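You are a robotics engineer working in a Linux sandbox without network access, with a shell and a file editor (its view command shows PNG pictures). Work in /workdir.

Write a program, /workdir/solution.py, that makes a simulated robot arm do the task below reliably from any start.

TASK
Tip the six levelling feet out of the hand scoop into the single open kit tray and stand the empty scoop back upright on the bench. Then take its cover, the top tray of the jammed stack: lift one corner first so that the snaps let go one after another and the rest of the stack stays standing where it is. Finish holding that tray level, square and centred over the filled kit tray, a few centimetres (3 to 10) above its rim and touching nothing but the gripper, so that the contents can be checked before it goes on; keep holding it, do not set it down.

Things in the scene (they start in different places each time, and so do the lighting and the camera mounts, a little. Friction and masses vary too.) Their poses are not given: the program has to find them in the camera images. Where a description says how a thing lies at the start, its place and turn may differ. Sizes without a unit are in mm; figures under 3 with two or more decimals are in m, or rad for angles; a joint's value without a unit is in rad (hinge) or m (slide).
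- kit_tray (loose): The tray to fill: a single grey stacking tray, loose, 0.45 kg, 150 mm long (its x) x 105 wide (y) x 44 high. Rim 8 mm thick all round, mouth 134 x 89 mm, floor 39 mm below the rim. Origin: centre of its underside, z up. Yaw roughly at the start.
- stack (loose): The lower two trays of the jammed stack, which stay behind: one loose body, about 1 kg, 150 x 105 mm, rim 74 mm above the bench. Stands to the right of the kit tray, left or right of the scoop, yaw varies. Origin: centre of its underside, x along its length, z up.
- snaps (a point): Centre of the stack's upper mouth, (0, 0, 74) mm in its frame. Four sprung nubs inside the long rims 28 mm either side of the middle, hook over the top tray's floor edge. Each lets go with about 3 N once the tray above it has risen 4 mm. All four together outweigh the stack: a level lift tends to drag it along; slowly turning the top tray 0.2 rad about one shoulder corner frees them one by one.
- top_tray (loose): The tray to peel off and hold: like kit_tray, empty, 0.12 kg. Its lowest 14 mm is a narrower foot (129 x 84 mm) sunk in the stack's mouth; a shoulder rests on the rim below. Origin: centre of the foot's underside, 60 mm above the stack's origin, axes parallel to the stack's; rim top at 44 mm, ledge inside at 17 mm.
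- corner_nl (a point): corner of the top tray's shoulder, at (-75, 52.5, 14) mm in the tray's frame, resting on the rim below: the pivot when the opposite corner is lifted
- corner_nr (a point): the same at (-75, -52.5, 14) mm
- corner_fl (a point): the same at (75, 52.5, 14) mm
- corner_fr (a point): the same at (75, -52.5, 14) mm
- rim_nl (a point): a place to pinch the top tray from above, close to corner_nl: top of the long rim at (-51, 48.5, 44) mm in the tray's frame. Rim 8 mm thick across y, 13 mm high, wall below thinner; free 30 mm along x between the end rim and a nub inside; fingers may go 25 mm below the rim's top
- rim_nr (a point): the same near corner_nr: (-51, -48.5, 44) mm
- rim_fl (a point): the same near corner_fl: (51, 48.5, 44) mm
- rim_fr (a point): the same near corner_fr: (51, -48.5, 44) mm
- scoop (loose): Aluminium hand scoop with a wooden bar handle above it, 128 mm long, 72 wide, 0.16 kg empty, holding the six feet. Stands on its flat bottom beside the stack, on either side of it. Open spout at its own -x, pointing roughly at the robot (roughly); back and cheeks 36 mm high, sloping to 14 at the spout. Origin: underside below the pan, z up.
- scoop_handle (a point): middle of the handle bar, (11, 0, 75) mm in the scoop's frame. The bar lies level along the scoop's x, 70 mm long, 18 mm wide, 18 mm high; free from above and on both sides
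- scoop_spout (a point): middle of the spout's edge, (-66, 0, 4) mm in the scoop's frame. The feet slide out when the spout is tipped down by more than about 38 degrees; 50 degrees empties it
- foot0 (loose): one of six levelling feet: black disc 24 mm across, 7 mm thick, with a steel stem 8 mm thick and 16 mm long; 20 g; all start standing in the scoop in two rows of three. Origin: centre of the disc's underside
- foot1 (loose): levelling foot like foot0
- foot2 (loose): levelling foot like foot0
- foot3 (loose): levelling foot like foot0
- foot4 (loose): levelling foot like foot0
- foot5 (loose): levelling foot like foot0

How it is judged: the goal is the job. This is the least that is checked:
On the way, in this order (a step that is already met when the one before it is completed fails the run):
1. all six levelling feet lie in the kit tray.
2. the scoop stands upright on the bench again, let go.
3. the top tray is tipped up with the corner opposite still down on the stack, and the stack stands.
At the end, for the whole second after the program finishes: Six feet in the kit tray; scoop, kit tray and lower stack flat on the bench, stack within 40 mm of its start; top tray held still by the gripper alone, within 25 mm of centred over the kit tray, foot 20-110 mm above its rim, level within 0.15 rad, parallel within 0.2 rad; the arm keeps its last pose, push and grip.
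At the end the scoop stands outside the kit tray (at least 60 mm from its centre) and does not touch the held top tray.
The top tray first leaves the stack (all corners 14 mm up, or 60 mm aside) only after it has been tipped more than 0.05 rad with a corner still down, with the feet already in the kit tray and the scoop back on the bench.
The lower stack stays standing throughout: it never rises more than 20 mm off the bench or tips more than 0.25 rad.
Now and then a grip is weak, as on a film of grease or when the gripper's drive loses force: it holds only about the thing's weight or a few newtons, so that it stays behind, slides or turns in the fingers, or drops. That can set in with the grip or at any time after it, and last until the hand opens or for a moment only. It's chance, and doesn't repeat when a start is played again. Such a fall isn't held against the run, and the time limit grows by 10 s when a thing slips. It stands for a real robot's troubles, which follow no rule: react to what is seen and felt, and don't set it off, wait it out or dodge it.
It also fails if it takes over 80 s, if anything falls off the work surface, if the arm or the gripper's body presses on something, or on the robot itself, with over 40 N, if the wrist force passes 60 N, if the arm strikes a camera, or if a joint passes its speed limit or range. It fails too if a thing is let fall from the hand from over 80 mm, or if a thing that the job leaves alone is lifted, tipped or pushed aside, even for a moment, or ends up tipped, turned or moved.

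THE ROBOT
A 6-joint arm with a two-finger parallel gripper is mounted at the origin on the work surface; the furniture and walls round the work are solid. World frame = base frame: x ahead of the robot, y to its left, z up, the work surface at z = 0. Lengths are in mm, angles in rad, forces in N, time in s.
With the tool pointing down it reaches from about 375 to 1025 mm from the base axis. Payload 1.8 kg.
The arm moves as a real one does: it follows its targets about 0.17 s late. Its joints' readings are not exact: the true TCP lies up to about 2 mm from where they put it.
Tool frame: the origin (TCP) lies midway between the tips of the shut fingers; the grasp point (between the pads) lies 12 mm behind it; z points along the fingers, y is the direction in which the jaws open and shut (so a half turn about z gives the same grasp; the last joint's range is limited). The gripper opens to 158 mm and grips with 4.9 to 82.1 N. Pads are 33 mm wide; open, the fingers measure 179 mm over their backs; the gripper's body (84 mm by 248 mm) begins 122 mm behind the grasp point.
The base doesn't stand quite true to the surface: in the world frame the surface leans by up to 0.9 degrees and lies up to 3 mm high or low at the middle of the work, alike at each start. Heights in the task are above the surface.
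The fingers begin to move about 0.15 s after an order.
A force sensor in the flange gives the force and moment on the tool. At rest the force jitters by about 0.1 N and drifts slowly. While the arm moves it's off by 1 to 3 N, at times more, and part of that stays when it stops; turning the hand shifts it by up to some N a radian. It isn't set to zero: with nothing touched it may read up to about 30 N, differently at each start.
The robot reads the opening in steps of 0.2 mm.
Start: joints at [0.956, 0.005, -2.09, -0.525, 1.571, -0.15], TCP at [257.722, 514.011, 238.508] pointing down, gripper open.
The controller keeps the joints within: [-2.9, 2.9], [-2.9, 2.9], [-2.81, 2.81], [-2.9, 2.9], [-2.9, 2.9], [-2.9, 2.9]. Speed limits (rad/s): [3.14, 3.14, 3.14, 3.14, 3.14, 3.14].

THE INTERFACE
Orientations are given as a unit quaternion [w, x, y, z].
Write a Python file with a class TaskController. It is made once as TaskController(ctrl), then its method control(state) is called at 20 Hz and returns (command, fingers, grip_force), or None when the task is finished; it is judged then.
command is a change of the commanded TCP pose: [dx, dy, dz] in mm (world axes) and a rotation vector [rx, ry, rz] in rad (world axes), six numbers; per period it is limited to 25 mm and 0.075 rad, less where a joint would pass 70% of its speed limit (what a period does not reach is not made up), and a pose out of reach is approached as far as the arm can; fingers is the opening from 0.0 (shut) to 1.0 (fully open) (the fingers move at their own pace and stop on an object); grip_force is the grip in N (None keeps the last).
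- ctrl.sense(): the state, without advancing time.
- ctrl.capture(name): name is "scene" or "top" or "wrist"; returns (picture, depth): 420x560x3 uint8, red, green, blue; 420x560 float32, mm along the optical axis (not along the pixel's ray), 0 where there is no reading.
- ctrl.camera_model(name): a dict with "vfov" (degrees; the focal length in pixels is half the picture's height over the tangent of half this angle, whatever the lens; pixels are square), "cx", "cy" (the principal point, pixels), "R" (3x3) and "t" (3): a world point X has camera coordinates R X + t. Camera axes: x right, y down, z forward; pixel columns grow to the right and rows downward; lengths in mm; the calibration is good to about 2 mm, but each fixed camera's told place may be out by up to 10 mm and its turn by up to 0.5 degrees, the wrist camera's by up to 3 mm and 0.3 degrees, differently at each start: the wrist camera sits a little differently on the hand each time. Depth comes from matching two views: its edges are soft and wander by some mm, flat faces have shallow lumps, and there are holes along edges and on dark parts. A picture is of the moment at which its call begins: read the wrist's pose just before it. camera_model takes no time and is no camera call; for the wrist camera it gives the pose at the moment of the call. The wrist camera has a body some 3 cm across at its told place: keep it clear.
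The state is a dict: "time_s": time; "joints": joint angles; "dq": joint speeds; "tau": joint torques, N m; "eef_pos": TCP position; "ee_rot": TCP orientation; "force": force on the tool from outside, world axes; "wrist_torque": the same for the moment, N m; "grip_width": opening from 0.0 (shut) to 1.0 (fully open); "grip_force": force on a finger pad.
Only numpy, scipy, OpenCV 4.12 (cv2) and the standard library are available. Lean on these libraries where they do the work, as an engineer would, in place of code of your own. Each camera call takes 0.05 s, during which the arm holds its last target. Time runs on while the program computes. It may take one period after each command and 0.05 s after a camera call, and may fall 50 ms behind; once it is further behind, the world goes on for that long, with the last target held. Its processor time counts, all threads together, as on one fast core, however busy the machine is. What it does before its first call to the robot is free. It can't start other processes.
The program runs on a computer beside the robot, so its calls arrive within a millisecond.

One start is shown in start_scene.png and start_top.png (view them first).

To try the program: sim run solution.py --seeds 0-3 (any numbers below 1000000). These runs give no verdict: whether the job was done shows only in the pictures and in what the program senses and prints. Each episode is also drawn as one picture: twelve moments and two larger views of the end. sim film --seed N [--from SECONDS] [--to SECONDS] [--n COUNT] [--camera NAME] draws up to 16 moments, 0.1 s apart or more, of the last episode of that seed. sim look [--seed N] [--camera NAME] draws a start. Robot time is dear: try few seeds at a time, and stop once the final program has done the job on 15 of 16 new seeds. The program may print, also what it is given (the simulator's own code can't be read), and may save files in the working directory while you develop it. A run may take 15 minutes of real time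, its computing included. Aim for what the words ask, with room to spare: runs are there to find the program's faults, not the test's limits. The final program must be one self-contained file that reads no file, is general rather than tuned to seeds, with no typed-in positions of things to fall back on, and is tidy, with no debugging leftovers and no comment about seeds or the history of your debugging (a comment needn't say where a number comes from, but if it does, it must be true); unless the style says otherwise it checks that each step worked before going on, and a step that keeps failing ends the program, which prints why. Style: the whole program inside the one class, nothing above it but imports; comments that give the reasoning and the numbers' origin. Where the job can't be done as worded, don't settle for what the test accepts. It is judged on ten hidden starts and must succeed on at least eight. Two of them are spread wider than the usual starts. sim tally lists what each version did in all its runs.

View /workdir/start_scene.png

View /workdir/start_top.png

```bash
cd /workdir; ls -la; sim --help; sim run --help; sim look --help; sim film --help; python3 --version; nproc
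```

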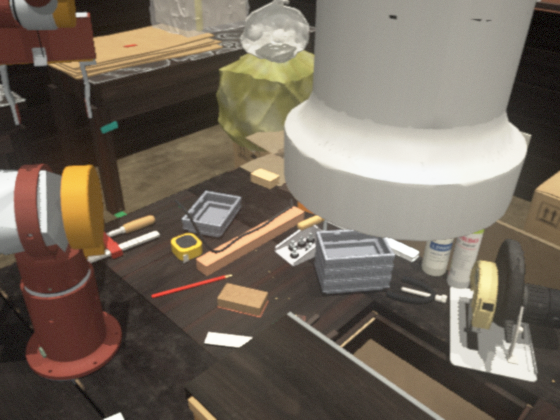

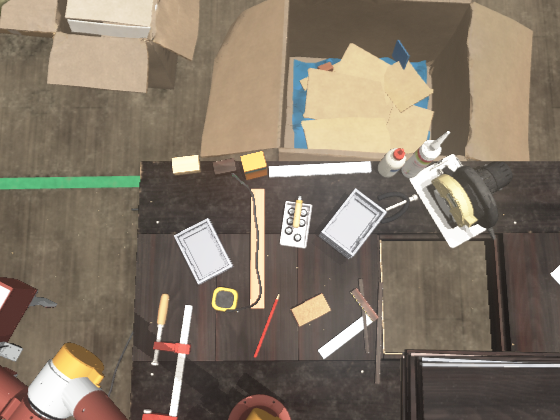

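```text
total 680
drwxr-xr-x  3 agent agent   4096 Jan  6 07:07 .
drwxr-xr-x 23 root  root    4096 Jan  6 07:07 ..
drwxr-xr-x  2 agent agent   4096 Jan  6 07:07 pics
-rw-r--r--  1 agent agent 374233 Jan  1  1970 start_scene.png
-rw-r--r--  1 agent agent 304906 Jan  1  1970 start_top.png
usage: sim [-h] {run,look,film,tally} ...

positional arguments:
  {run,look,film,tally}

options:
  -h, --help            show this help message and exit
usage: sim run [-h] [--seeds SEEDS] [--film] program

positional arguments:
  program

options:
  -h, --help     show this help message and exit
  --seeds SEEDS
  --film
usage: sim look [-h] [--seed SEED] [--camera CAMERA]

options:
  -h, --help       show this help message and exit
  --seed SEED
  --camera CAMERA
usage: sim film [-h] [--seed SEED] [--from START] [--to STOP] [--n N]
                [--camera CAMERA]

options:
  -h, --help       show this help message and exit
  --seed SEED
  --from START
  --to STOP
  --n N
  --camera CAMERA
Python 3.13.15
4
```

```bash
cd /workdir; for s in 0 1 2 3 4 5; do sim look --seed $s --camera top; done; sim look --seed 0 --camera wrist;  sim look --seed 1; ls pics; sim tally
```

```text
picture: /workdir/pics/look_1.png
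picture: /workdir/pics/look_2.png
picture: /workdir/pics/look_3.png
picture: /workdir/pics/look_4.png
picture: /workdir/pics/look_5.png
picture: /workdir/pics/look_6.png
picture: /workdir/pics/look_7.png
picture: /workdir/pics/look_8.png
look_1.png
look_2.png
look_3.png
look_4.png
look_5.png
look_6.png
look_7.png
look_8.png
no runs yet
```

```bash
cd /workdir; python3 -c "
import cv2,numpy as np
im=[cv2.imread(f'pics/look_{i}.png') for i in range(1,9)]
print([i.shape for i in im])
im=[cv2.resize(i,(560,420)) for i in im]+[np.zeros((420,560,3),np.uint8)]
cv2.imwrite('m.png',np.vstack([np.hstack(im[i:i+3]) for i in (0,3,6)]))"
```

View /workdir/m.png

```text
[(420, 560, 3), (420, 560, 3), (420, 560, 3), (420, 560, 3), (420, 560, 3), (420, 560, 3), (420, 560, 3), (420, 560, 3)]
```

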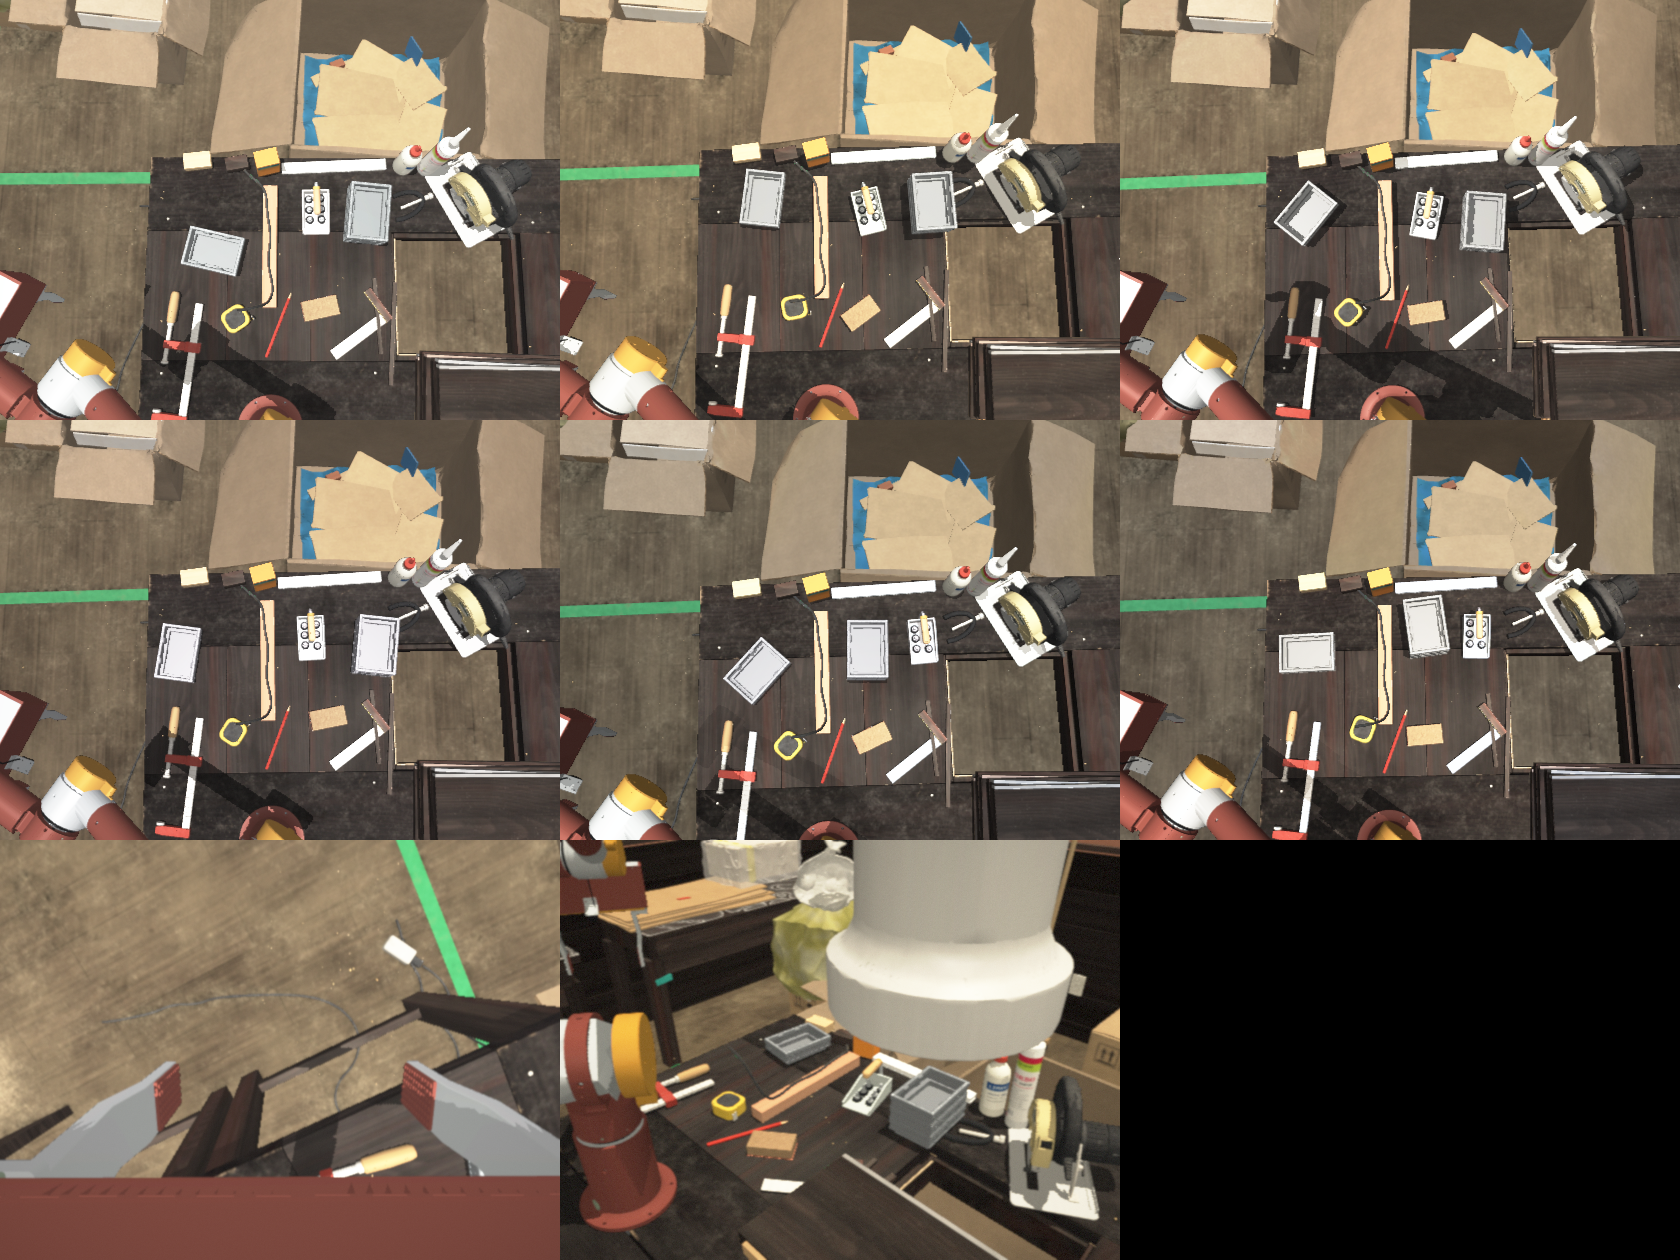

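```bash
cd /workdir; mkdir -p d; cat > probe0.py <<'E'
import numpy as np, pickle, time
class TaskController:
    def __init__(s,ctrl):
        s.c=ctrl; s.g=s.run()
    def control(s,st):
        s.st=st
        return next(s.g,None)
    def run(s):
        print(s.st)
        out={}
        for n in ['top','scene','wrist']:
            m=s.c.camera_model(n); print(n,m, -np.array(m['R']).T@np.array(m['t']))
            out[n]=(m,)+tuple(s.c.capture(n))
        out['top2']=s.c.capture('top')
        out['st']=s.st
        pickle.dump(out,open(f'/workdir/d/p0_{time.time():.2f}.pkl','wb'))
        yield [0]*6,1.0,None
E
sim run probe0.py --seeds 0; ls d
```

```text
seed 0: ran (1.55 s)
  peaks (forces smoothed over 0.04 s; joint_speed as a share of its limit): {'wrist_N': 0.1, 'joint_speed': 0.0}
  printed:
    {'time_s': 0.0, 'joints': array([ 0.95539784,  0.00551775, -2.09049608, -0.51829475,  1.57066206,
           -0.1505117 ]), 'dq': array([-2.16965897e-03, -2.75061555e-04,  2.54269744e-06, -1.45718185e-03,
           -5.64457414e-03, -1.86564117e-04]), 'tau': array([ 2.80450182e-01, -3.77653613e+01,  3.10735930e+01, -5.51234796e+00,
            2.64907847e-02,  3.91385331e-03]), 'eef_pos': array([256.56472785, 512.20073736, 237.0534818 ]), 'ee_rot': array([ 0.00141748,  0.85097116,  0.52520101, -0.00315854]), 'force': array([  5.15358997,   9.52591318, -15.93170906]), 'wrist_torque': array([ 0.22326029, -0.29180932, -0.10137578]), 'grip_force': 0.0, 'grip_width': 1.0003863693944768}
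    top {'vfov': 45.12045790013168, 'cx': 282.6983498971685, 'cy': 216.64498407911017, 'R': array([[-2.89989107e-04, -9.99893104e-01,  1.46183477e-02],
           [-9.86673517e-01, -2.09249088e-03, -1.62699083e-01],
           [ 1.62712280e-01, -1.44707175e-02, -9.86567439e-01]]), 't': array([ -29.87596333,  555.29571902, 1315.56814019])} [ 333.82782454   -9.6736036  1388.67953293]
    scene {'vfov': 44.521450998509366, 'cx': 283.0274650303349, 'cy': 213.4199196899995, 'R': array([[ 0.67712671, -0.73567919, -0.01659988],
           [-0.39427626, -0.34366427, -0.85231514],
           [ 0.62132573,  0.58367029, -0.52276509]]), 't': array([-395.33305766,  262.67825004,  994.74524472])} [-246.80244462 -781.16841635  737.3402539 ]
    wrist {'vfov': 64.72445691650027, 'cx': 276.3727889339306, 'cy': 207.14719201879197, 'R': array([[ 0.89332691, -0.44940362, -0.0018478 ],
           [-0.43774427, -0.87106632,  0.22276313],
           [-0.10172012, -0.19819144, -0.97487085]]), 't': array([ 11.47930162, 528.90540538, 596.67180275])} [281.96406673 584.12576958 463.87853237]
seed 0 drawn, picture: /workdir/pics/film_1_0.png
1 run
p0_1799219309.04.pkl
```

```bash
cd /workdir; cat > util.py <<'E'
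import numpy as np, cv2, pickle, glob
from scipy.spatial.transform import Rotation as Ro
def cloud(m,d):
    f=210/np.tan(np.radians(m['vfov'])/2)
    v,u=np.mgrid[:420,:560]
    P=np.stack([(u-m['cx'])/f*d,(v-m['cy'])/f*d,d],-1)
    return (P-m['t'])@m['R']
def col(z,lo,hi,valid):
    c=cv2.applyColorMap(np.uint8(np.clip((z-lo)/(hi-lo),0,1)*255),cv2.COLORMAP_TURBO); c[~valid]=0; return c
def quat(q): return Ro.from_quat([*q[1:],q[0]]).as_matrix()
E
python3 -c "
from util import *
o=pickle.load(open(glob.glob('d/p0*')[0],'rb'))
m,im,d=o['top'];P=cloud(m,d)
c=col(P[...,2],-20,130,d>0)
a=np.vstack([c[110:330,130:540],im[110:330,130:540,::-1]])
cv2.imwrite('m.png',cv2.resize(a,None,fx=3,fy=3,interpolation=cv2.INTER_NEAREST))
for v,u in [(250,213),(212,368),(210,316),(150,415),(133,465),(200,480),(160,265),(240,270),(380,480),(160,150),(400,150),(300,300)]: print(v,u,P[v,u].round())
st=o['st'];R=quat(st['ee_rot']);print(R);m=o['wrist'][0]
print(R.T@(-m['R'].T@m['t']-st['eef_pos']), R.T@m['R'].T)
m,im,d=o['scene'];P=cloud(m,d)
for v,u in [(100,400),(200,400),(20,420)]: print(P[v,u].round(),d[v,u])
print(np.std((o['top'][2]-o['top2'][1])[280:330,240:260]))
"
```

View /workdir/m.png

View /workdir/pics/film_1_0.png

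```text
250 213 [469. 161.   8.]
212 368 [ 564. -255.   73.]
210 316 [ 566. -116.   88.]
150 415 [ 706. -361.  166.]
133 465 [ 334.  -10. 1389.]
200 480 [ 581. -522.  154.]
160 265 [698.  18.  97.]
240 270 [493.   5.  35.]
380 480 [ 158. -466.  227.]
160 150 [ 334.  -10. 1389.]
400 150 [ 74. 319.  -7.]
300 300 [334. -77.   3.]
[[ 4.48307847e-01  8.93870778e-01 -3.88672650e-03]
 [ 8.93852869e-01 -4.48323781e-01 -5.73019768e-03]
 [-6.86456818e-03 -9.05269049e-04 -9.99976029e-01]]
[  74.12006333   -9.74731333 -227.33047823] [[-1.20256523e-03 -9.76378497e-01 -2.16063845e-01]
 [ 9.99998825e-01 -9.68722751e-04 -1.18818471e-03]
 [ 9.50812036e-04 -2.16065020e-01  9.76378514e-01]]
[   2. -639.  640.] 288.21515
[2014.  441. -713.] 2876.1858
[  10. -641.  682.] 270.52524
352.5774
```

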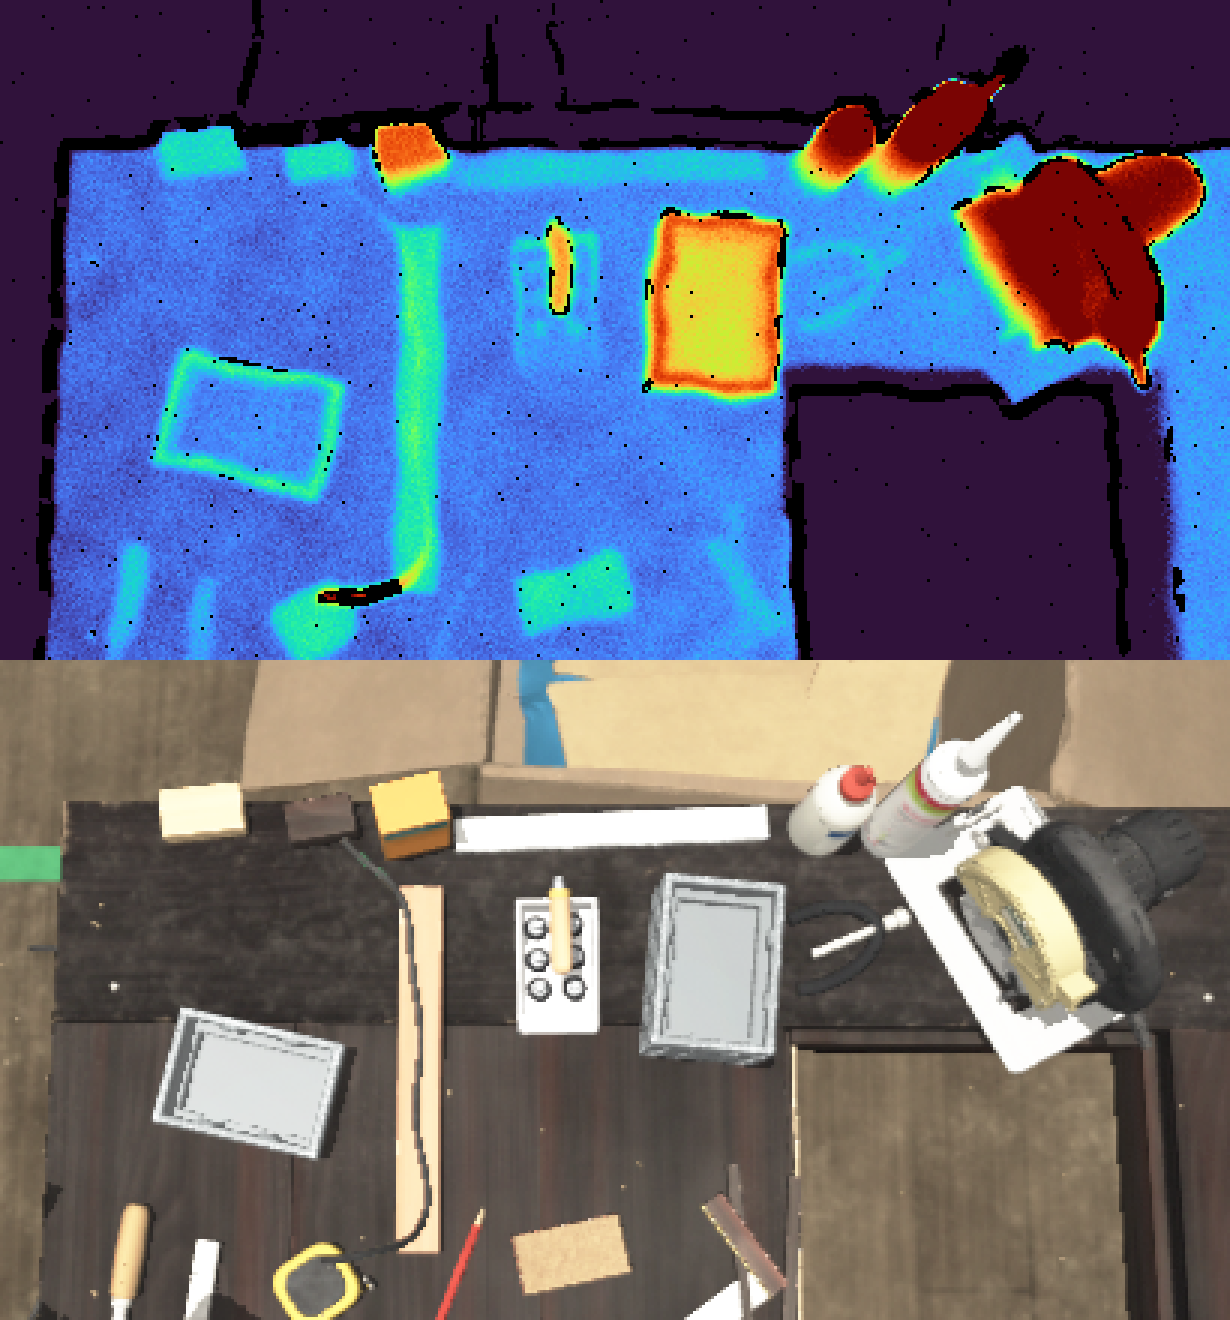

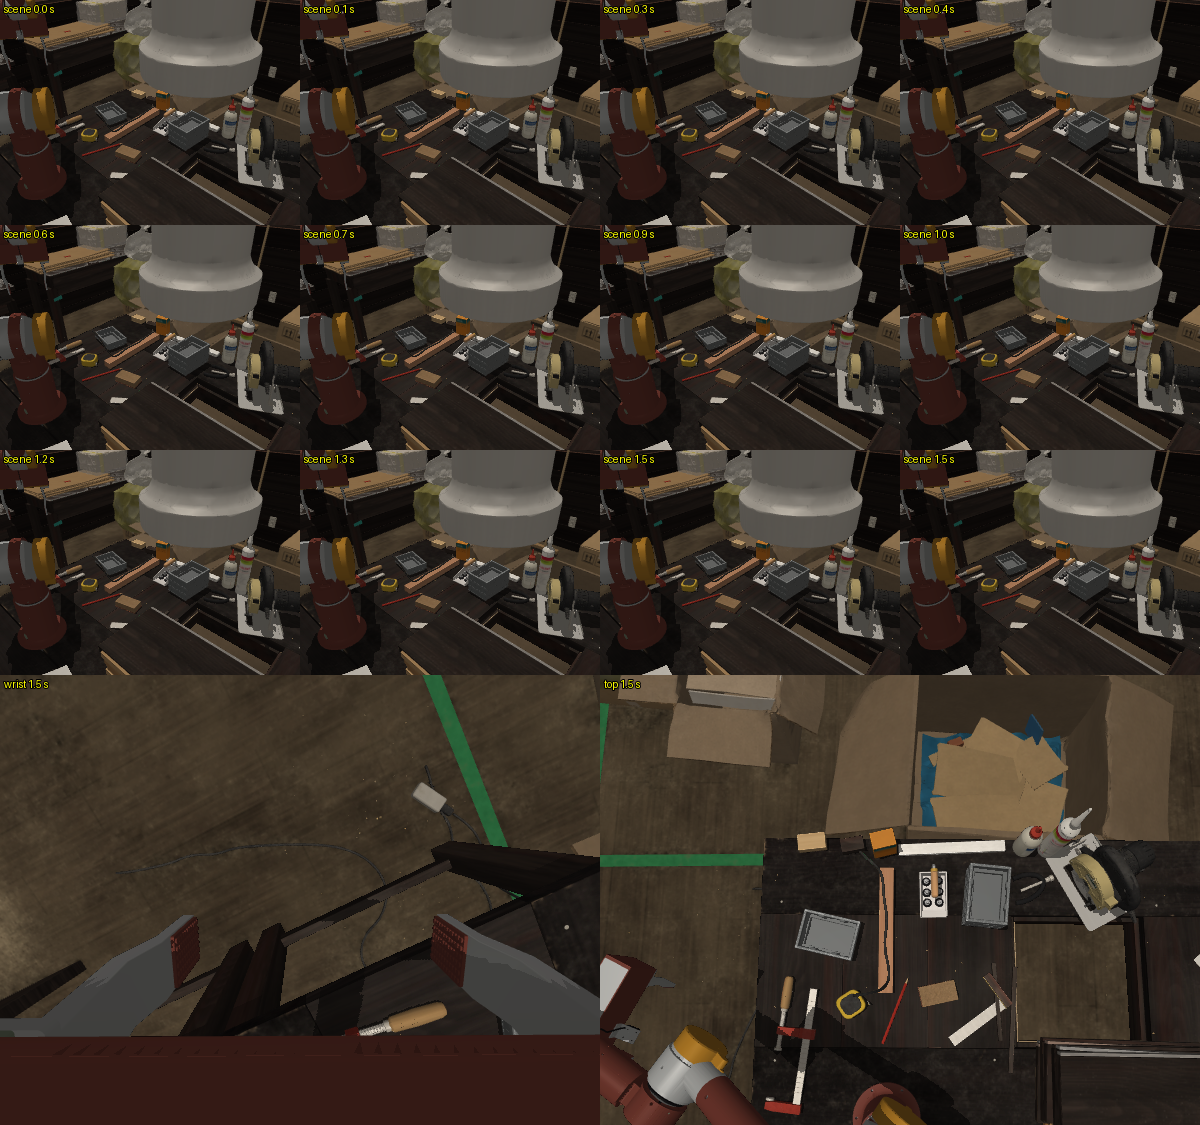

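```bash
cd /workdir; cat > probe1.py <<'E'
import numpy as np, pickle, time
from scipy.spatial.transform import Rotation as Ro
def down(yaw,pitch=0,roll=0):
    return Ro.from_euler('ZYX',[yaw,pitch,roll])*Ro.from_matrix(np.diag([1.,-1,-1]))
class TaskController:
    def __init__(s,ctrl):
        s.c=ctrl; s.g=s.run(); s.log=[]; s.shots=[]; s.f=1.0; s.p=None
    def control(s,st):
        s.st=st
        if s.p is None:
            s.p=st['eef_pos'].copy(); q=st['ee_rot']; s.R=Ro.from_quat([*q[1:],q[0]])
        s.log.append((st,s.p.copy(),s.R.as_matrix(),s.f))
        return next(s.g,None)
    def move(s,p,R,T):
        p0,R0=s.p.copy(),s.R; rv=(R*R0.inv()).as_rotvec(); n=int(T*20)
        for i in range(1,n+1):
            a=(1-np.cos(np.pi*i/n))/2
            pp=p0+a*(np.array(p)-p0); RR=Ro.from_rotvec(a*rv)*R0
            c=[*(pp-s.p),*(RR*s.R.inv()).as_rotvec()]; s.p,s.R=pp,RR
            yield c,s.f,20
    def wait(s,T):
        for i in range(int(T*20)): yield [0]*6,s.f,20
    def shot(s,tag,n='wrist'):
        m=s.c.camera_model(n); s.shots.append((tag,s.c.sense(),m)+tuple(s.c.capture(n)))
    def run(s):
        s.shot('top','top')
        yield from s.move([470,170,200],down(0),1.6); yield from s.wait(.6); s.shot('kit200')
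        s.f=0.25
        yield from s.move([470,170,110],down(0),.8); yield from s.wait(.6); s.shot('kit110')
        yield from s.move([565,-116,150],down(0),1.4); yield from s.wait(.6); s.shot('scoop150')
        s.f=0.0
        yield from s.move([545,-250,170],down(0),1.0); yield from s.wait(.6); s.shot('stack170')
        s.f=1.0
        yield from s.move([540,-180,260],down(0),.8); yield from s.wait(.6); s.shot('both260')
        s.f=0.12
        yield from s.move([520,180,220],down(0,-.8),1.8); yield from s.wait(.5); s.shot('tiltA'); s.shot('tiltA','scene')
        yield from s.move([520,180,220],down(1.3,-.8),1.8); yield from s.wait(.5); s.shot('tiltB','scene')
        yield from s.move([560,180,240],down(-1.0,-.7),2.8); yield from s.wait(.5); s.shot('tiltC','scene')
        yield from s.move([650,0,300],down(0,.4,.2),1.8); yield from s.wait(.5); s.shot('tiltD','scene')
        pickle.dump((s.log,s.shots),open('/workdir/d/p1.pkl','wb'))
E
sim run probe1.py --seeds 0
python3 -c "
from util import *
log,sh=pickle.load(open('d/p1.pkl','rb'))
a=[]
for t,st,m,im,d in sh[1:6]:
    P=cloud(m,d); a.append(np.hstack([im[...,::-1],col(P[...,2],-10,130,d>0)]))
cv2.imwrite('m.png',np.vstack(a[:3]));
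a.append(np.hstack([sh[7][3],sh[8][3]])[...,::-1]);a.append(np.hstack([sh[9][3],sh[10][3]])[...,::-1])
cv2.imwrite('m2.png',np.vstack(a[3:]))
"
```

View /workdir/m.png

View /workdir/m2.png

```text
seed 0: ran (20.65 s)
  peaks (forces smoothed over 0.04 s; joint_speed as a share of its limit): {'wrist_N': 2.5, 'joint_speed': 0.63}
seed 0 drawn, picture: /workdir/pics/film_2_0.png
1 run
```

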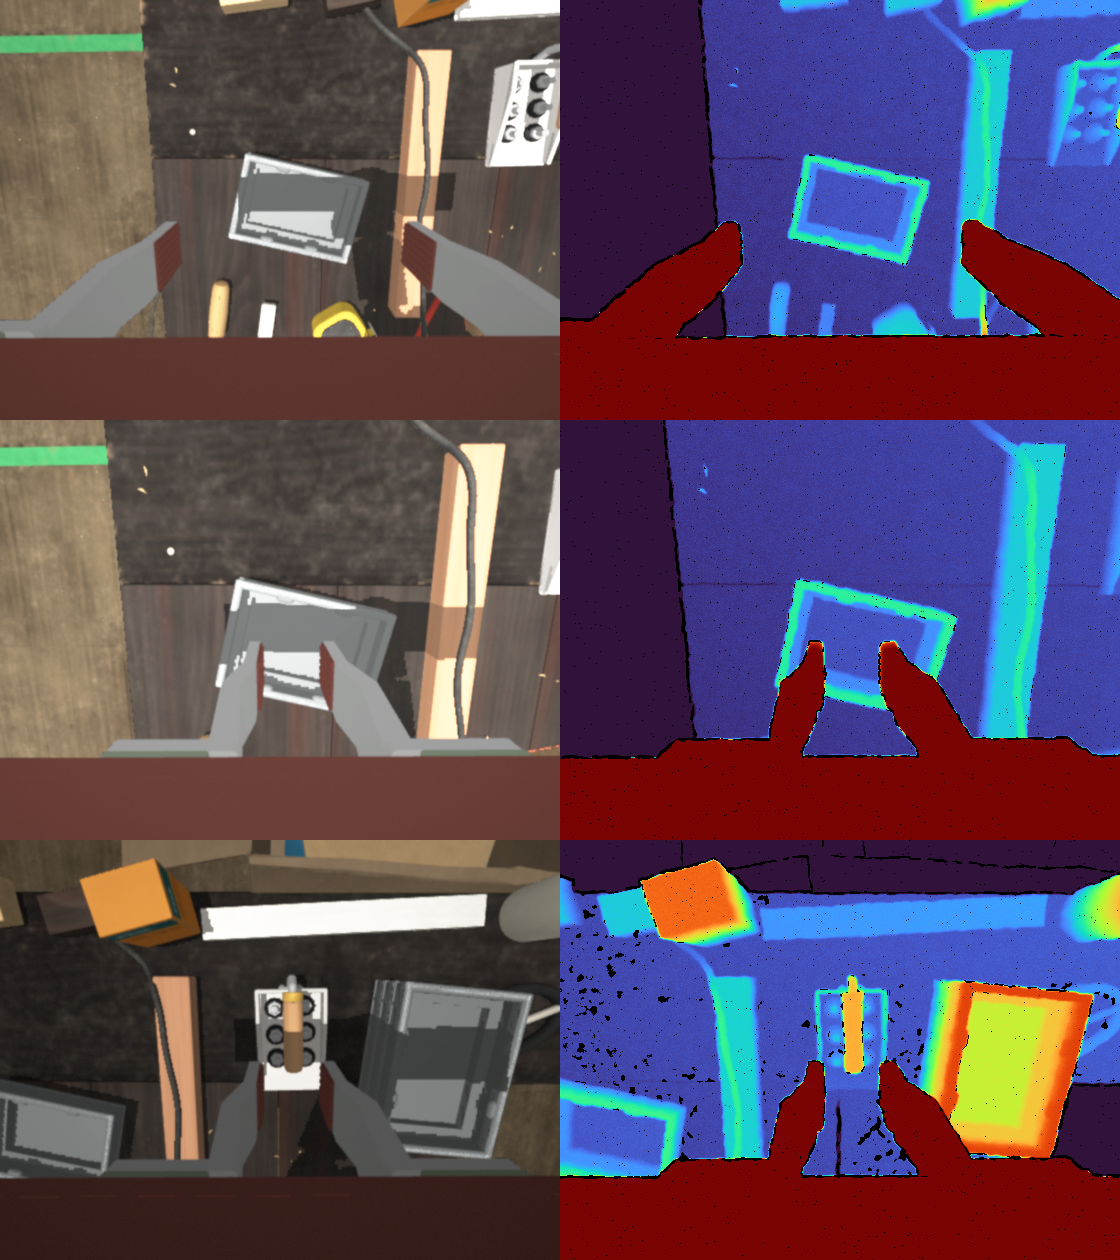

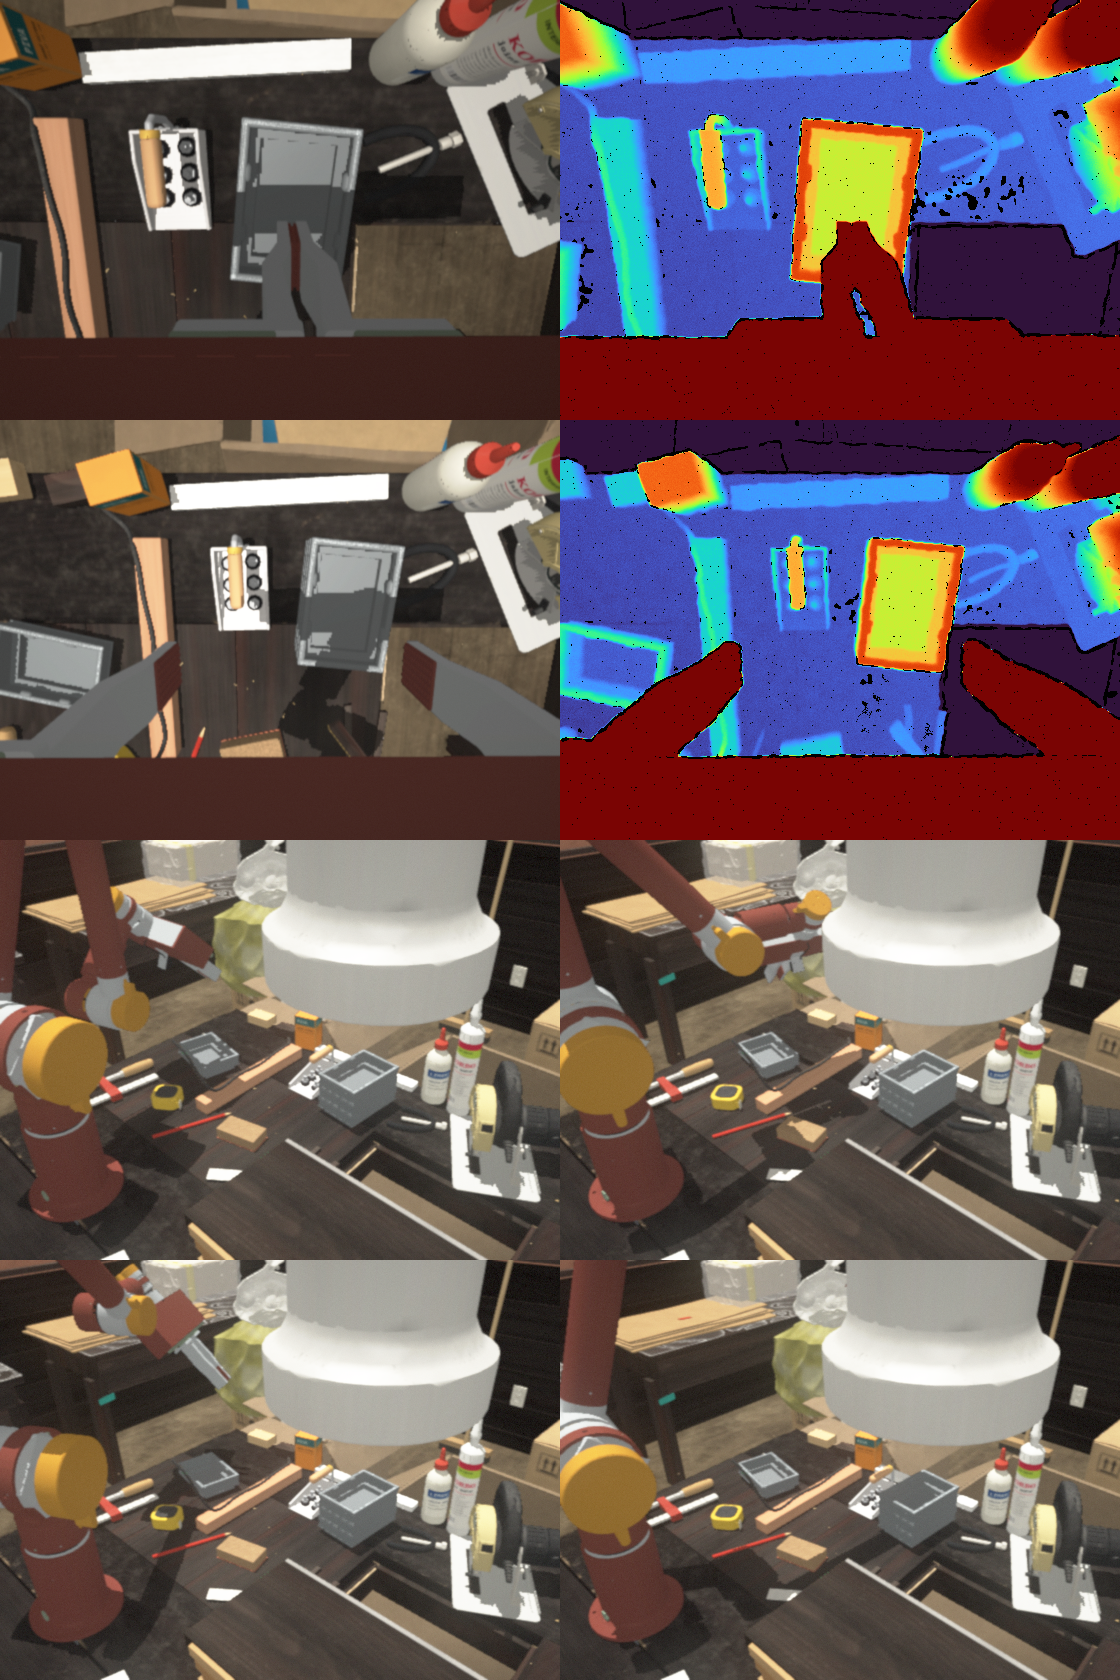

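```bash
cd /workdir; cat > kin.py <<'E'
from util import *
from scipy.optimize import least_squares
np.set_printoptions(precision=3,suppress=True,linewidth=160)
log,sh=pickle.load(open('d/p1.pkl','rb'))
Q=np.array([l[0]['joints'] for l in log]);P=np.array([l[0]['eef_pos'] for l in log]);R=np.array([quat(l[0]['ee_rot']) for l in log])
for t,st,*_ in sh: print(t,st['joints'],st['eef_pos'],st['force'],st['wrist_torque'],st['grip_width'])
import itertools
best=[]
for sg in itertools.product([1,-1],repeat=5):
  for a5 in (0,2):
    ax=np.array([[0,0,1],[0,sg[0],0],[0,sg[1],0],[0,sg[2],0],np.eye(3)[a5]*sg[3],[0,sg[4],0]],float)
    Rs=[np.tile(np.eye(3),(len(Q),1,1))]
    for j in range(6): Rs.append(Rs[-1]@Ro.from_rotvec(Q[:,j:j+1]*ax[j]).as_matrix())
    M=Rs[-1].transpose(0,2,1)@R
    best.append((M.std(0).max(),ax,M.mean(0),Rs))
best.sort(key=lambda b:b[0])
for b in best[:3]: print(b[0],b[1].tolist())
e,ax,M,Rs=best[0];print(M)
cols=[(0,2),(1,1),(2,2),(3,2),(4,2),(5,1),(1,0),(2,0),(3,0),(4,0),(6,0),(6,2)]
A=np.stack([Rs[i][:,:,k].ravel() for i,k in cols],1)
x=np.linalg.lstsq(A,P.ravel(),rcond=None)[0];print(x,np.abs(A@x-P.ravel()).max())
C=np.array([l[1] for l in log]);T=np.array([l[0]['time_s'] for l in log])
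for i in range(0,len(log),6): print(round(T[i],2),P[i]-C[i],Ro.from_matrix(R[i]@log[i][2].T).as_rotvec(),log[i][0]['force'],log[i][0]['wrist_torque'],round(log[i][0]['grip_width'],3),log[i][3])
E
python3 kin.py
```

```text
top [ 0.955  0.006 -2.09  -0.518  1.571 -0.151] [256.565 512.201 237.053] [  5.154   9.526 -15.932] [ 0.223 -0.292 -0.101] 1.0003863693944768
kit200 [ 0.179 -0.113 -2.309 -0.631  1.569  0.178] [470.889 172.102 201.415] [  9.651   6.006 -16.682] [ 0.05  -0.275 -0.074] 1.0003863693944768
kit110 [ 0.178  0.085 -2.413 -0.935  1.569  0.178] [471.6   171.93  111.997] [  9.392   5.616 -15.986] [ 0.021 -0.253 -0.061] 0.2498416518875095
scoop150 [-0.349  0.147 -2.197 -0.78   1.572 -0.35 ] [ 566.089 -113.672  151.373] [  9.885   5.248 -16.452] [ 0.014 -0.267 -0.068] 0.2498416518875095
stack170 [-0.572  0.156 -2.122 -0.713  1.574 -0.572] [ 546.317 -247.664  171.401] [  9.758   5.485 -16.021] [ 0.03  -0.262 -0.074] 0.0030592855333164432
both260 [-0.472 -0.037 -2.074 -0.473  1.574 -0.471] [ 541.043 -178.167  261.049] [  9.825   5.372 -16.363] [ 0.01  -0.271 -0.079] 1.0003863693944768
tiltA [ 0.296  0.43  -2.684 -2.33   1.358  0.208] [522.284 182.082 222.888] [  8.061   5.38  -12.02 ] [-0.015  1.385  0.047] 0.12033189764378009
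tiltA [ 0.296  0.431 -2.684 -2.331  1.358  0.208] [522.277 182.015 222.72 ] [  8.059   5.083 -11.914] [-0.014  1.385  0.038] 0.12033189764378009
tiltB [-0.252 -0.029 -2.486 -0.904  2.376 -1.544] [520.236 182.079 220.15 ] [  3.024   8.501 -11.817] [-1.328  0.243 -0.124] 0.12033189764378009
tiltC [ 0.503  0.13  -2.196 -0.811  0.868  1.483] [560.863 181.858 240.593] [  8.154  -0.162 -12.458] [1.102 0.666 0.133] 0.12033189764378009
tiltD [-0.188  0.368 -1.359  0.265  1.693 -0.174] [650.906   2.185 301.724] [  8.879   5.724 -18.16 ] [-0.475 -1.093 -0.186] 0.12033189764378009
2.622783376812103e-16 [[0.0, 0.0, 1.0], [0.0, 1.0, 0.0], [0.0, -1.0, 0.0], [0.0, 1.0, 0.0], [0.0, 0.0, 1.0], [0.0, -1.0, 0.0]]
0.2840095436669236 [[0.0, 0.0, 1.0], [0.0, -1.0, 0.0], [0.0, -1.0, 0.0], [0.0, 1.0, 0.0], [0.0, 0.0, 1.0], [0.0, -1.0, 0.0]]
0.3628675098823971 [[0.0, 0.0, 1.0], [0.0, -1.0, 0.0], [0.0, -1.0, 0.0], [0.0, 1.0, 0.0], [-1.0, -0.0, -0.0], [0.0, 1.0, 0.0]]
[[ 0. -1. -0.]
 [ 0.  0. -1.]
 [ 1.  0. -0.]]
[ 304.1    86.23  451.74  423.04  199.95 -305.29   -0.      0.     -0.      0.     -0.     -0.  ] 1.3642420526593924e-12
0.0 [0. 0. 0.] [0. 0. 0.] [  5.154   9.526 -15.932] [ 0.223 -0.292 -0.101] 1.0 1.0
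0.35 [-11.972  24.495   6.456] [ 0.007 -0.005  0.069] [  4.992  12.773 -13.778] [ 0.343 -0.283 -0.098] 1.0 1.0
0.65 [-26.371  46.419   7.35 ] [ 0.005 -0.004  0.143] [  5.143  12.128 -15.452] [ 0.258 -0.254 -0.094] 1.0 1.0
0.95 [-31.347  55.748   8.818] [ 0.004 -0.006  0.172] [  6.525   7.292 -17.229] [ 0.148 -0.288 -0.093] 1.0 1.0
1.25 [-25.582  46.742   8.154] [ 0.001 -0.007  0.143] [  8.933   6.837 -16.375] [ 0.04  -0.349 -0.104] 1.0 1.0
1.55 [-11.636  22.22    7.136] [ 0.    -0.012  0.066] [ 10.039   5.785 -15.943] [-0.069 -0.333 -0.086] 1.0 1.0
1.85 [-0.595  2.819  2.035] [-0.    -0.007  0.004] [ 10.527   5.437 -16.29 ] [ 0.001 -0.306 -0.086] 1.0 1.0
2.15 [0.746 2.203 1.458] [-0.001 -0.007  0.001] [  9.834   6.003 -16.944] [ 0.028 -0.278 -0.078] 1.0 1.0
2.5 [ 2.839  2.291 14.436] [-0.    -0.011  0.   ] [  9.042   5.213 -16.437] [-0.001 -0.214 -0.076] 0.959 0.25
2.8 [ 4.332  2.465 30.565] [ 0.    -0.012  0.   ] [ 10.776   5.134 -16.625] [ 0.016 -0.269 -0.071] 0.417 0.25
3.1 [ 3.392  2.184 12.283] [-0.001 -0.008  0.   ] [ 10.523   6.277 -16.405] [ 0.025 -0.273 -0.075] 0.251 0.25
3.4 [2.713 2.13  2.816] [-0.    -0.009  0.   ] [  9.572   5.28  -15.432] [ 0.027 -0.273 -0.064] 0.25 0.25
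3.7 [1.6   1.93  1.997] [-0.001 -0.008  0.   ] [  9.392   5.616 -15.986] [ 0.021 -0.253 -0.061] 0.25 0.25
4.05 [-5.783 24.107 -2.509] [-0.    -0.008 -0.   ] [  9.523   6.81  -16.132] [ 0.156 -0.221 -0.076] 0.25 0.25
4.35 [-16.818  46.767  -9.289] [-0.002 -0.001 -0.   ] [  9.75    4.877 -17.68 ] [ 0.056 -0.256 -0.07 ] 0.25 0.25
4.65 [-16.121  50.529  -6.429] [-0.003 -0.008 -0.001] [ 11.177   5.404 -16.151] [ 0.021 -0.297 -0.079] 0.25 0.25
4.95 [-10.959  32.098  -4.173] [-0.005 -0.007 -0.003] [ 10.722   4.754 -16.092] [-0.061 -0.298 -0.079] 0.25 0.25
5.25 [-1.048  4.393  0.21 ] [-0.003 -0.006 -0.002] [  9.946   3.127 -15.74 ] [-0.09  -0.311 -0.072] 0.25 0.25
5.55 [0.775 2.42  1.171] [-0.001 -0.007  0.001] [  9.906   5.412 -15.83 ] [ 0.029 -0.274 -0.073] 0.25 0.25
5.9 [1.638 5.476 0.923] [-0.001 -0.007  0.001] [  9.828   5.352 -16.066] [ 0.053 -0.283 -0.073] 0.25 0.0
6.2 [ 4.676 28.262 -4.107] [ 0.001 -0.004  0.001] [ 10.028   6.104 -15.736] [ 0.101 -0.301 -0.088] 0.006 0.0
6.5 [ 5.3   31.685 -4.736] [-0.    -0.004 -0.001] [  8.051   4.837 -16.857] [ 0.004 -0.273 -0.065] 0.003 0.0
6.8 [ 2.622 10.322  1.114] [-0.003 -0.008 -0.002] [  8.97    4.302 -16.229] [-0.06  -0.236 -0.08 ] 0.003 0.0
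7.1 [1.111 2.452 1.317] [-0.    -0.007  0.   ] [  9.56    5.789 -16.044] [ 0.029 -0.266 -0.076] 0.003 0.0
7.4 [1.317 2.336 1.401] [-0.001 -0.007  0.001] [  9.758   5.485 -16.021] [ 0.03  -0.262 -0.074] 0.003 0.0
7.75 [ -1.691 -15.465 -23.079] [ 0.004  0.003 -0.005] [  8.406   3.916 -18.073] [-0.164 -0.213 -0.074] 0.209 1.0
8.05 [  1.664 -20.092 -23.996] [ 0.001 -0.006 -0.004] [  9.583   6.247 -17.209] [ 0.043 -0.283 -0.084] 0.775 1.0
8.35 [ 1.543 -2.681 -0.775] [-0.001 -0.01  -0.002] [  9.221   4.748 -14.359] [ 0.081 -0.262 -0.076] 0.999 1.0
8.65 [0.764 1.603 0.436] [ 0.001 -0.006 -0.001] [  9.902   4.603 -16.403] [ 0.011 -0.284 -0.074] 1.0 1.0
9.0 [ 1.267 -0.814  1.598] [-0.001 -0.001  0.   ] [  9.706   4.962 -16.104] [ 0.007 -0.272 -0.083] 1.0 0.12
9.3 [  2.827 -23.697   5.364] [-0.003  0.049 -0.001] [  9.849   3.906 -16.766] [-0.051 -0.196 -0.076] 0.607 0.12
9.6 [  4.601 -42.037   7.943] [-0.005  0.088 -0.002] [ 12.175   3.019 -12.69 ] [-0.052  0.085 -0.058] 0.134 0.12
9.9 [  6.413 -48.649  10.171] [-0.006  0.099 -0.003] [  7.483   5.185 -15.428] [-0.086  0.623 -0.066] 0.12 0.12
10.2 [  8.57  -40.693  12.388] [-0.004  0.078  0.   ] [  8.09    6.815 -13.996] [0.043 1.001 0.038] 0.12 0.12
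10.5 [  7.738 -21.313   9.434] [0.001 0.04  0.002] [  9.033   5.298 -10.57 ] [0.065 1.232 0.092] 0.12 0.12
10.8 [2.74  1.349 3.86 ] [ 0.003 -0.002  0.004] [  7.628   5.335 -11.813] [0.048 1.393 0.109] 0.12 0.12
11.1 [2.321 2.211 3.319] [ 0.001 -0.01  -0.   ] [  8.33    4.778 -11.811] [-0.021  1.381  0.04 ] 0.12 0.12
11.5 [2.213 3.106 2.88 ] [ 0.    -0.011 -0.034] [  8.41    4.892 -12.935] [-0.036  1.322  0.012] 0.12 0.12
11.8 [0.987 5.305 1.797] [ 0.    -0.007 -0.109] [  8.328   6.377 -11.381] [-0.16   1.349  0.039] 0.12 0.12
12.1 [1.291 4.599 0.138] [-0.002 -0.006 -0.163] [  7.059   7.493 -11.72 ] [-0.445  1.232  0.059] 0.12 0.12
12.4 [-2.023  3.472 -4.892] [-0.008  0.006 -0.173] [  4.496   8.625 -13.111] [-0.912  1.049 -0.001] 0.12 0.12
12.7 [-2.211  3.039 -5.761] [-0.008  0.005 -0.135] [  4.718   7.446 -11.542] [-1.179  0.604 -0.101] 0.12 0.12
13.0 [-2.909  3.202 -5.486] [-0.005  0.005 -0.06 ] [  4.365   7.924 -11.377] [-1.281  0.303 -0.147] 0.12 0.12
13.3 [-3.292  3.718 -4.573] [ 0.001  0.006 -0.   ] [  3.366   7.927 -12.685] [-1.357  0.253 -0.106] 0.12 0.12
13.6 [0.236 2.079 0.15 ] [ 0.005 -0.001  0.   ] [  3.024   8.501 -11.817] [-1.328  0.243 -0.124] 0.12 0.12
13.95 [2.791 0.91  3.975] [ 0.006 -0.009  0.044] [  2.371   8.116 -10.407] [-1.286  0.226 -0.151] 0.12 0.12
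14.25 [ 3.802 -2.136  5.838] [ 0.006 -0.018  0.101] [  4.376   8.333 -11.717] [-1.281  0.448 -0.127] 0.12 0.12
14.55 [ 3.944 -2.89   4.668] [ 0.003 -0.021  0.153] [  5.194   7.93  -12.106] [-1.136  0.745 -0.087] 0.12 0.12
14.85 [ 3.638 -2.263  2.932] [ 0.002 -0.019  0.188] [  5.778   7.224 -12.591] [-0.837  1.037 -0.055] 0.12 0.12
15.15 [ 0.216 -0.961 -0.452] [ 0.005 -0.011  0.201] [  6.945   6.872 -13.953] [-0.398  1.37  -0.011] 0.12 0.12
15.45 [ 0.213  0.509 -2.554] [ 0.012 -0.01   0.191] [  9.108   5.476 -11.17 ] [0.165 1.267 0.061] 0.12 0.12
15.75 [ 0.019  1.521 -3.71 ] [ 0.014 -0.006  0.158] [  9.736   2.348 -12.238] [0.594 1.114 0.095] 0.12 0.12
16.05 [ 0.103  1.48  -3.862] [ 0.013 -0.002  0.106] [  8.348   0.734 -12.044] [0.914 0.892 0.105] 0.12 0.12
16.35 [ 0.436  0.845 -3.56 ] [0.01  0.003 0.041] [  7.667   0.142 -11.934] [1.048 0.707 0.122] 0.12 0.12
16.65 [ 1.063  0.183 -0.871] [ 0.001  0.001 -0.003] [  7.743   0.788 -12.273] [1.121 0.673 0.133] 0.12 0.12
16.95 [0.863 1.858 0.593] [-0.004 -0.001 -0.001] [  8.154  -0.162 -12.458] [1.102 0.666 0.133] 0.12 0.12
17.3 [-4.446 14.285 -2.15 ] [-0.043 -0.04  -0.037] [  6.405   1.612 -13.438] [1.201 0.733 0.11 ] 0.12 0.12
17.6 [-9.335 25.242 -4.86 ] [-0.087 -0.093 -0.09 ] [  8.673   2.635 -14.39 ] [0.896 0.516 0.125] 0.12 0.12
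17.9 [-12.312  29.869  -7.893] [-0.113 -0.123 -0.117] [  9.391   3.39  -15.023] [0.454 0.27  0.028] 0.12 0.12
18.2 [-10.29   27.474  -3.09 ] [-0.113 -0.127 -0.111] [  8.912   0.567 -17.428] [-0.041 -0.242 -0.049] 0.12 0.12
18.5 [-6.223 18.981 -1.526] [-0.082 -0.092 -0.074] [  9.111   3.33  -17.544] [-0.337 -0.768 -0.117] 0.12 0.12
18.8 [-0.636  7.029  0.705] [-0.031 -0.032 -0.016] [  9.754   5.812 -17.626] [-0.484 -1.09  -0.166] 0.12 0.12
19.1 [0.727 3.391 1.905] [-0.006 -0.008  0.003] [  9.744   5.238 -17.946] [-0.461 -1.107 -0.2  ] 0.12 0.12
```

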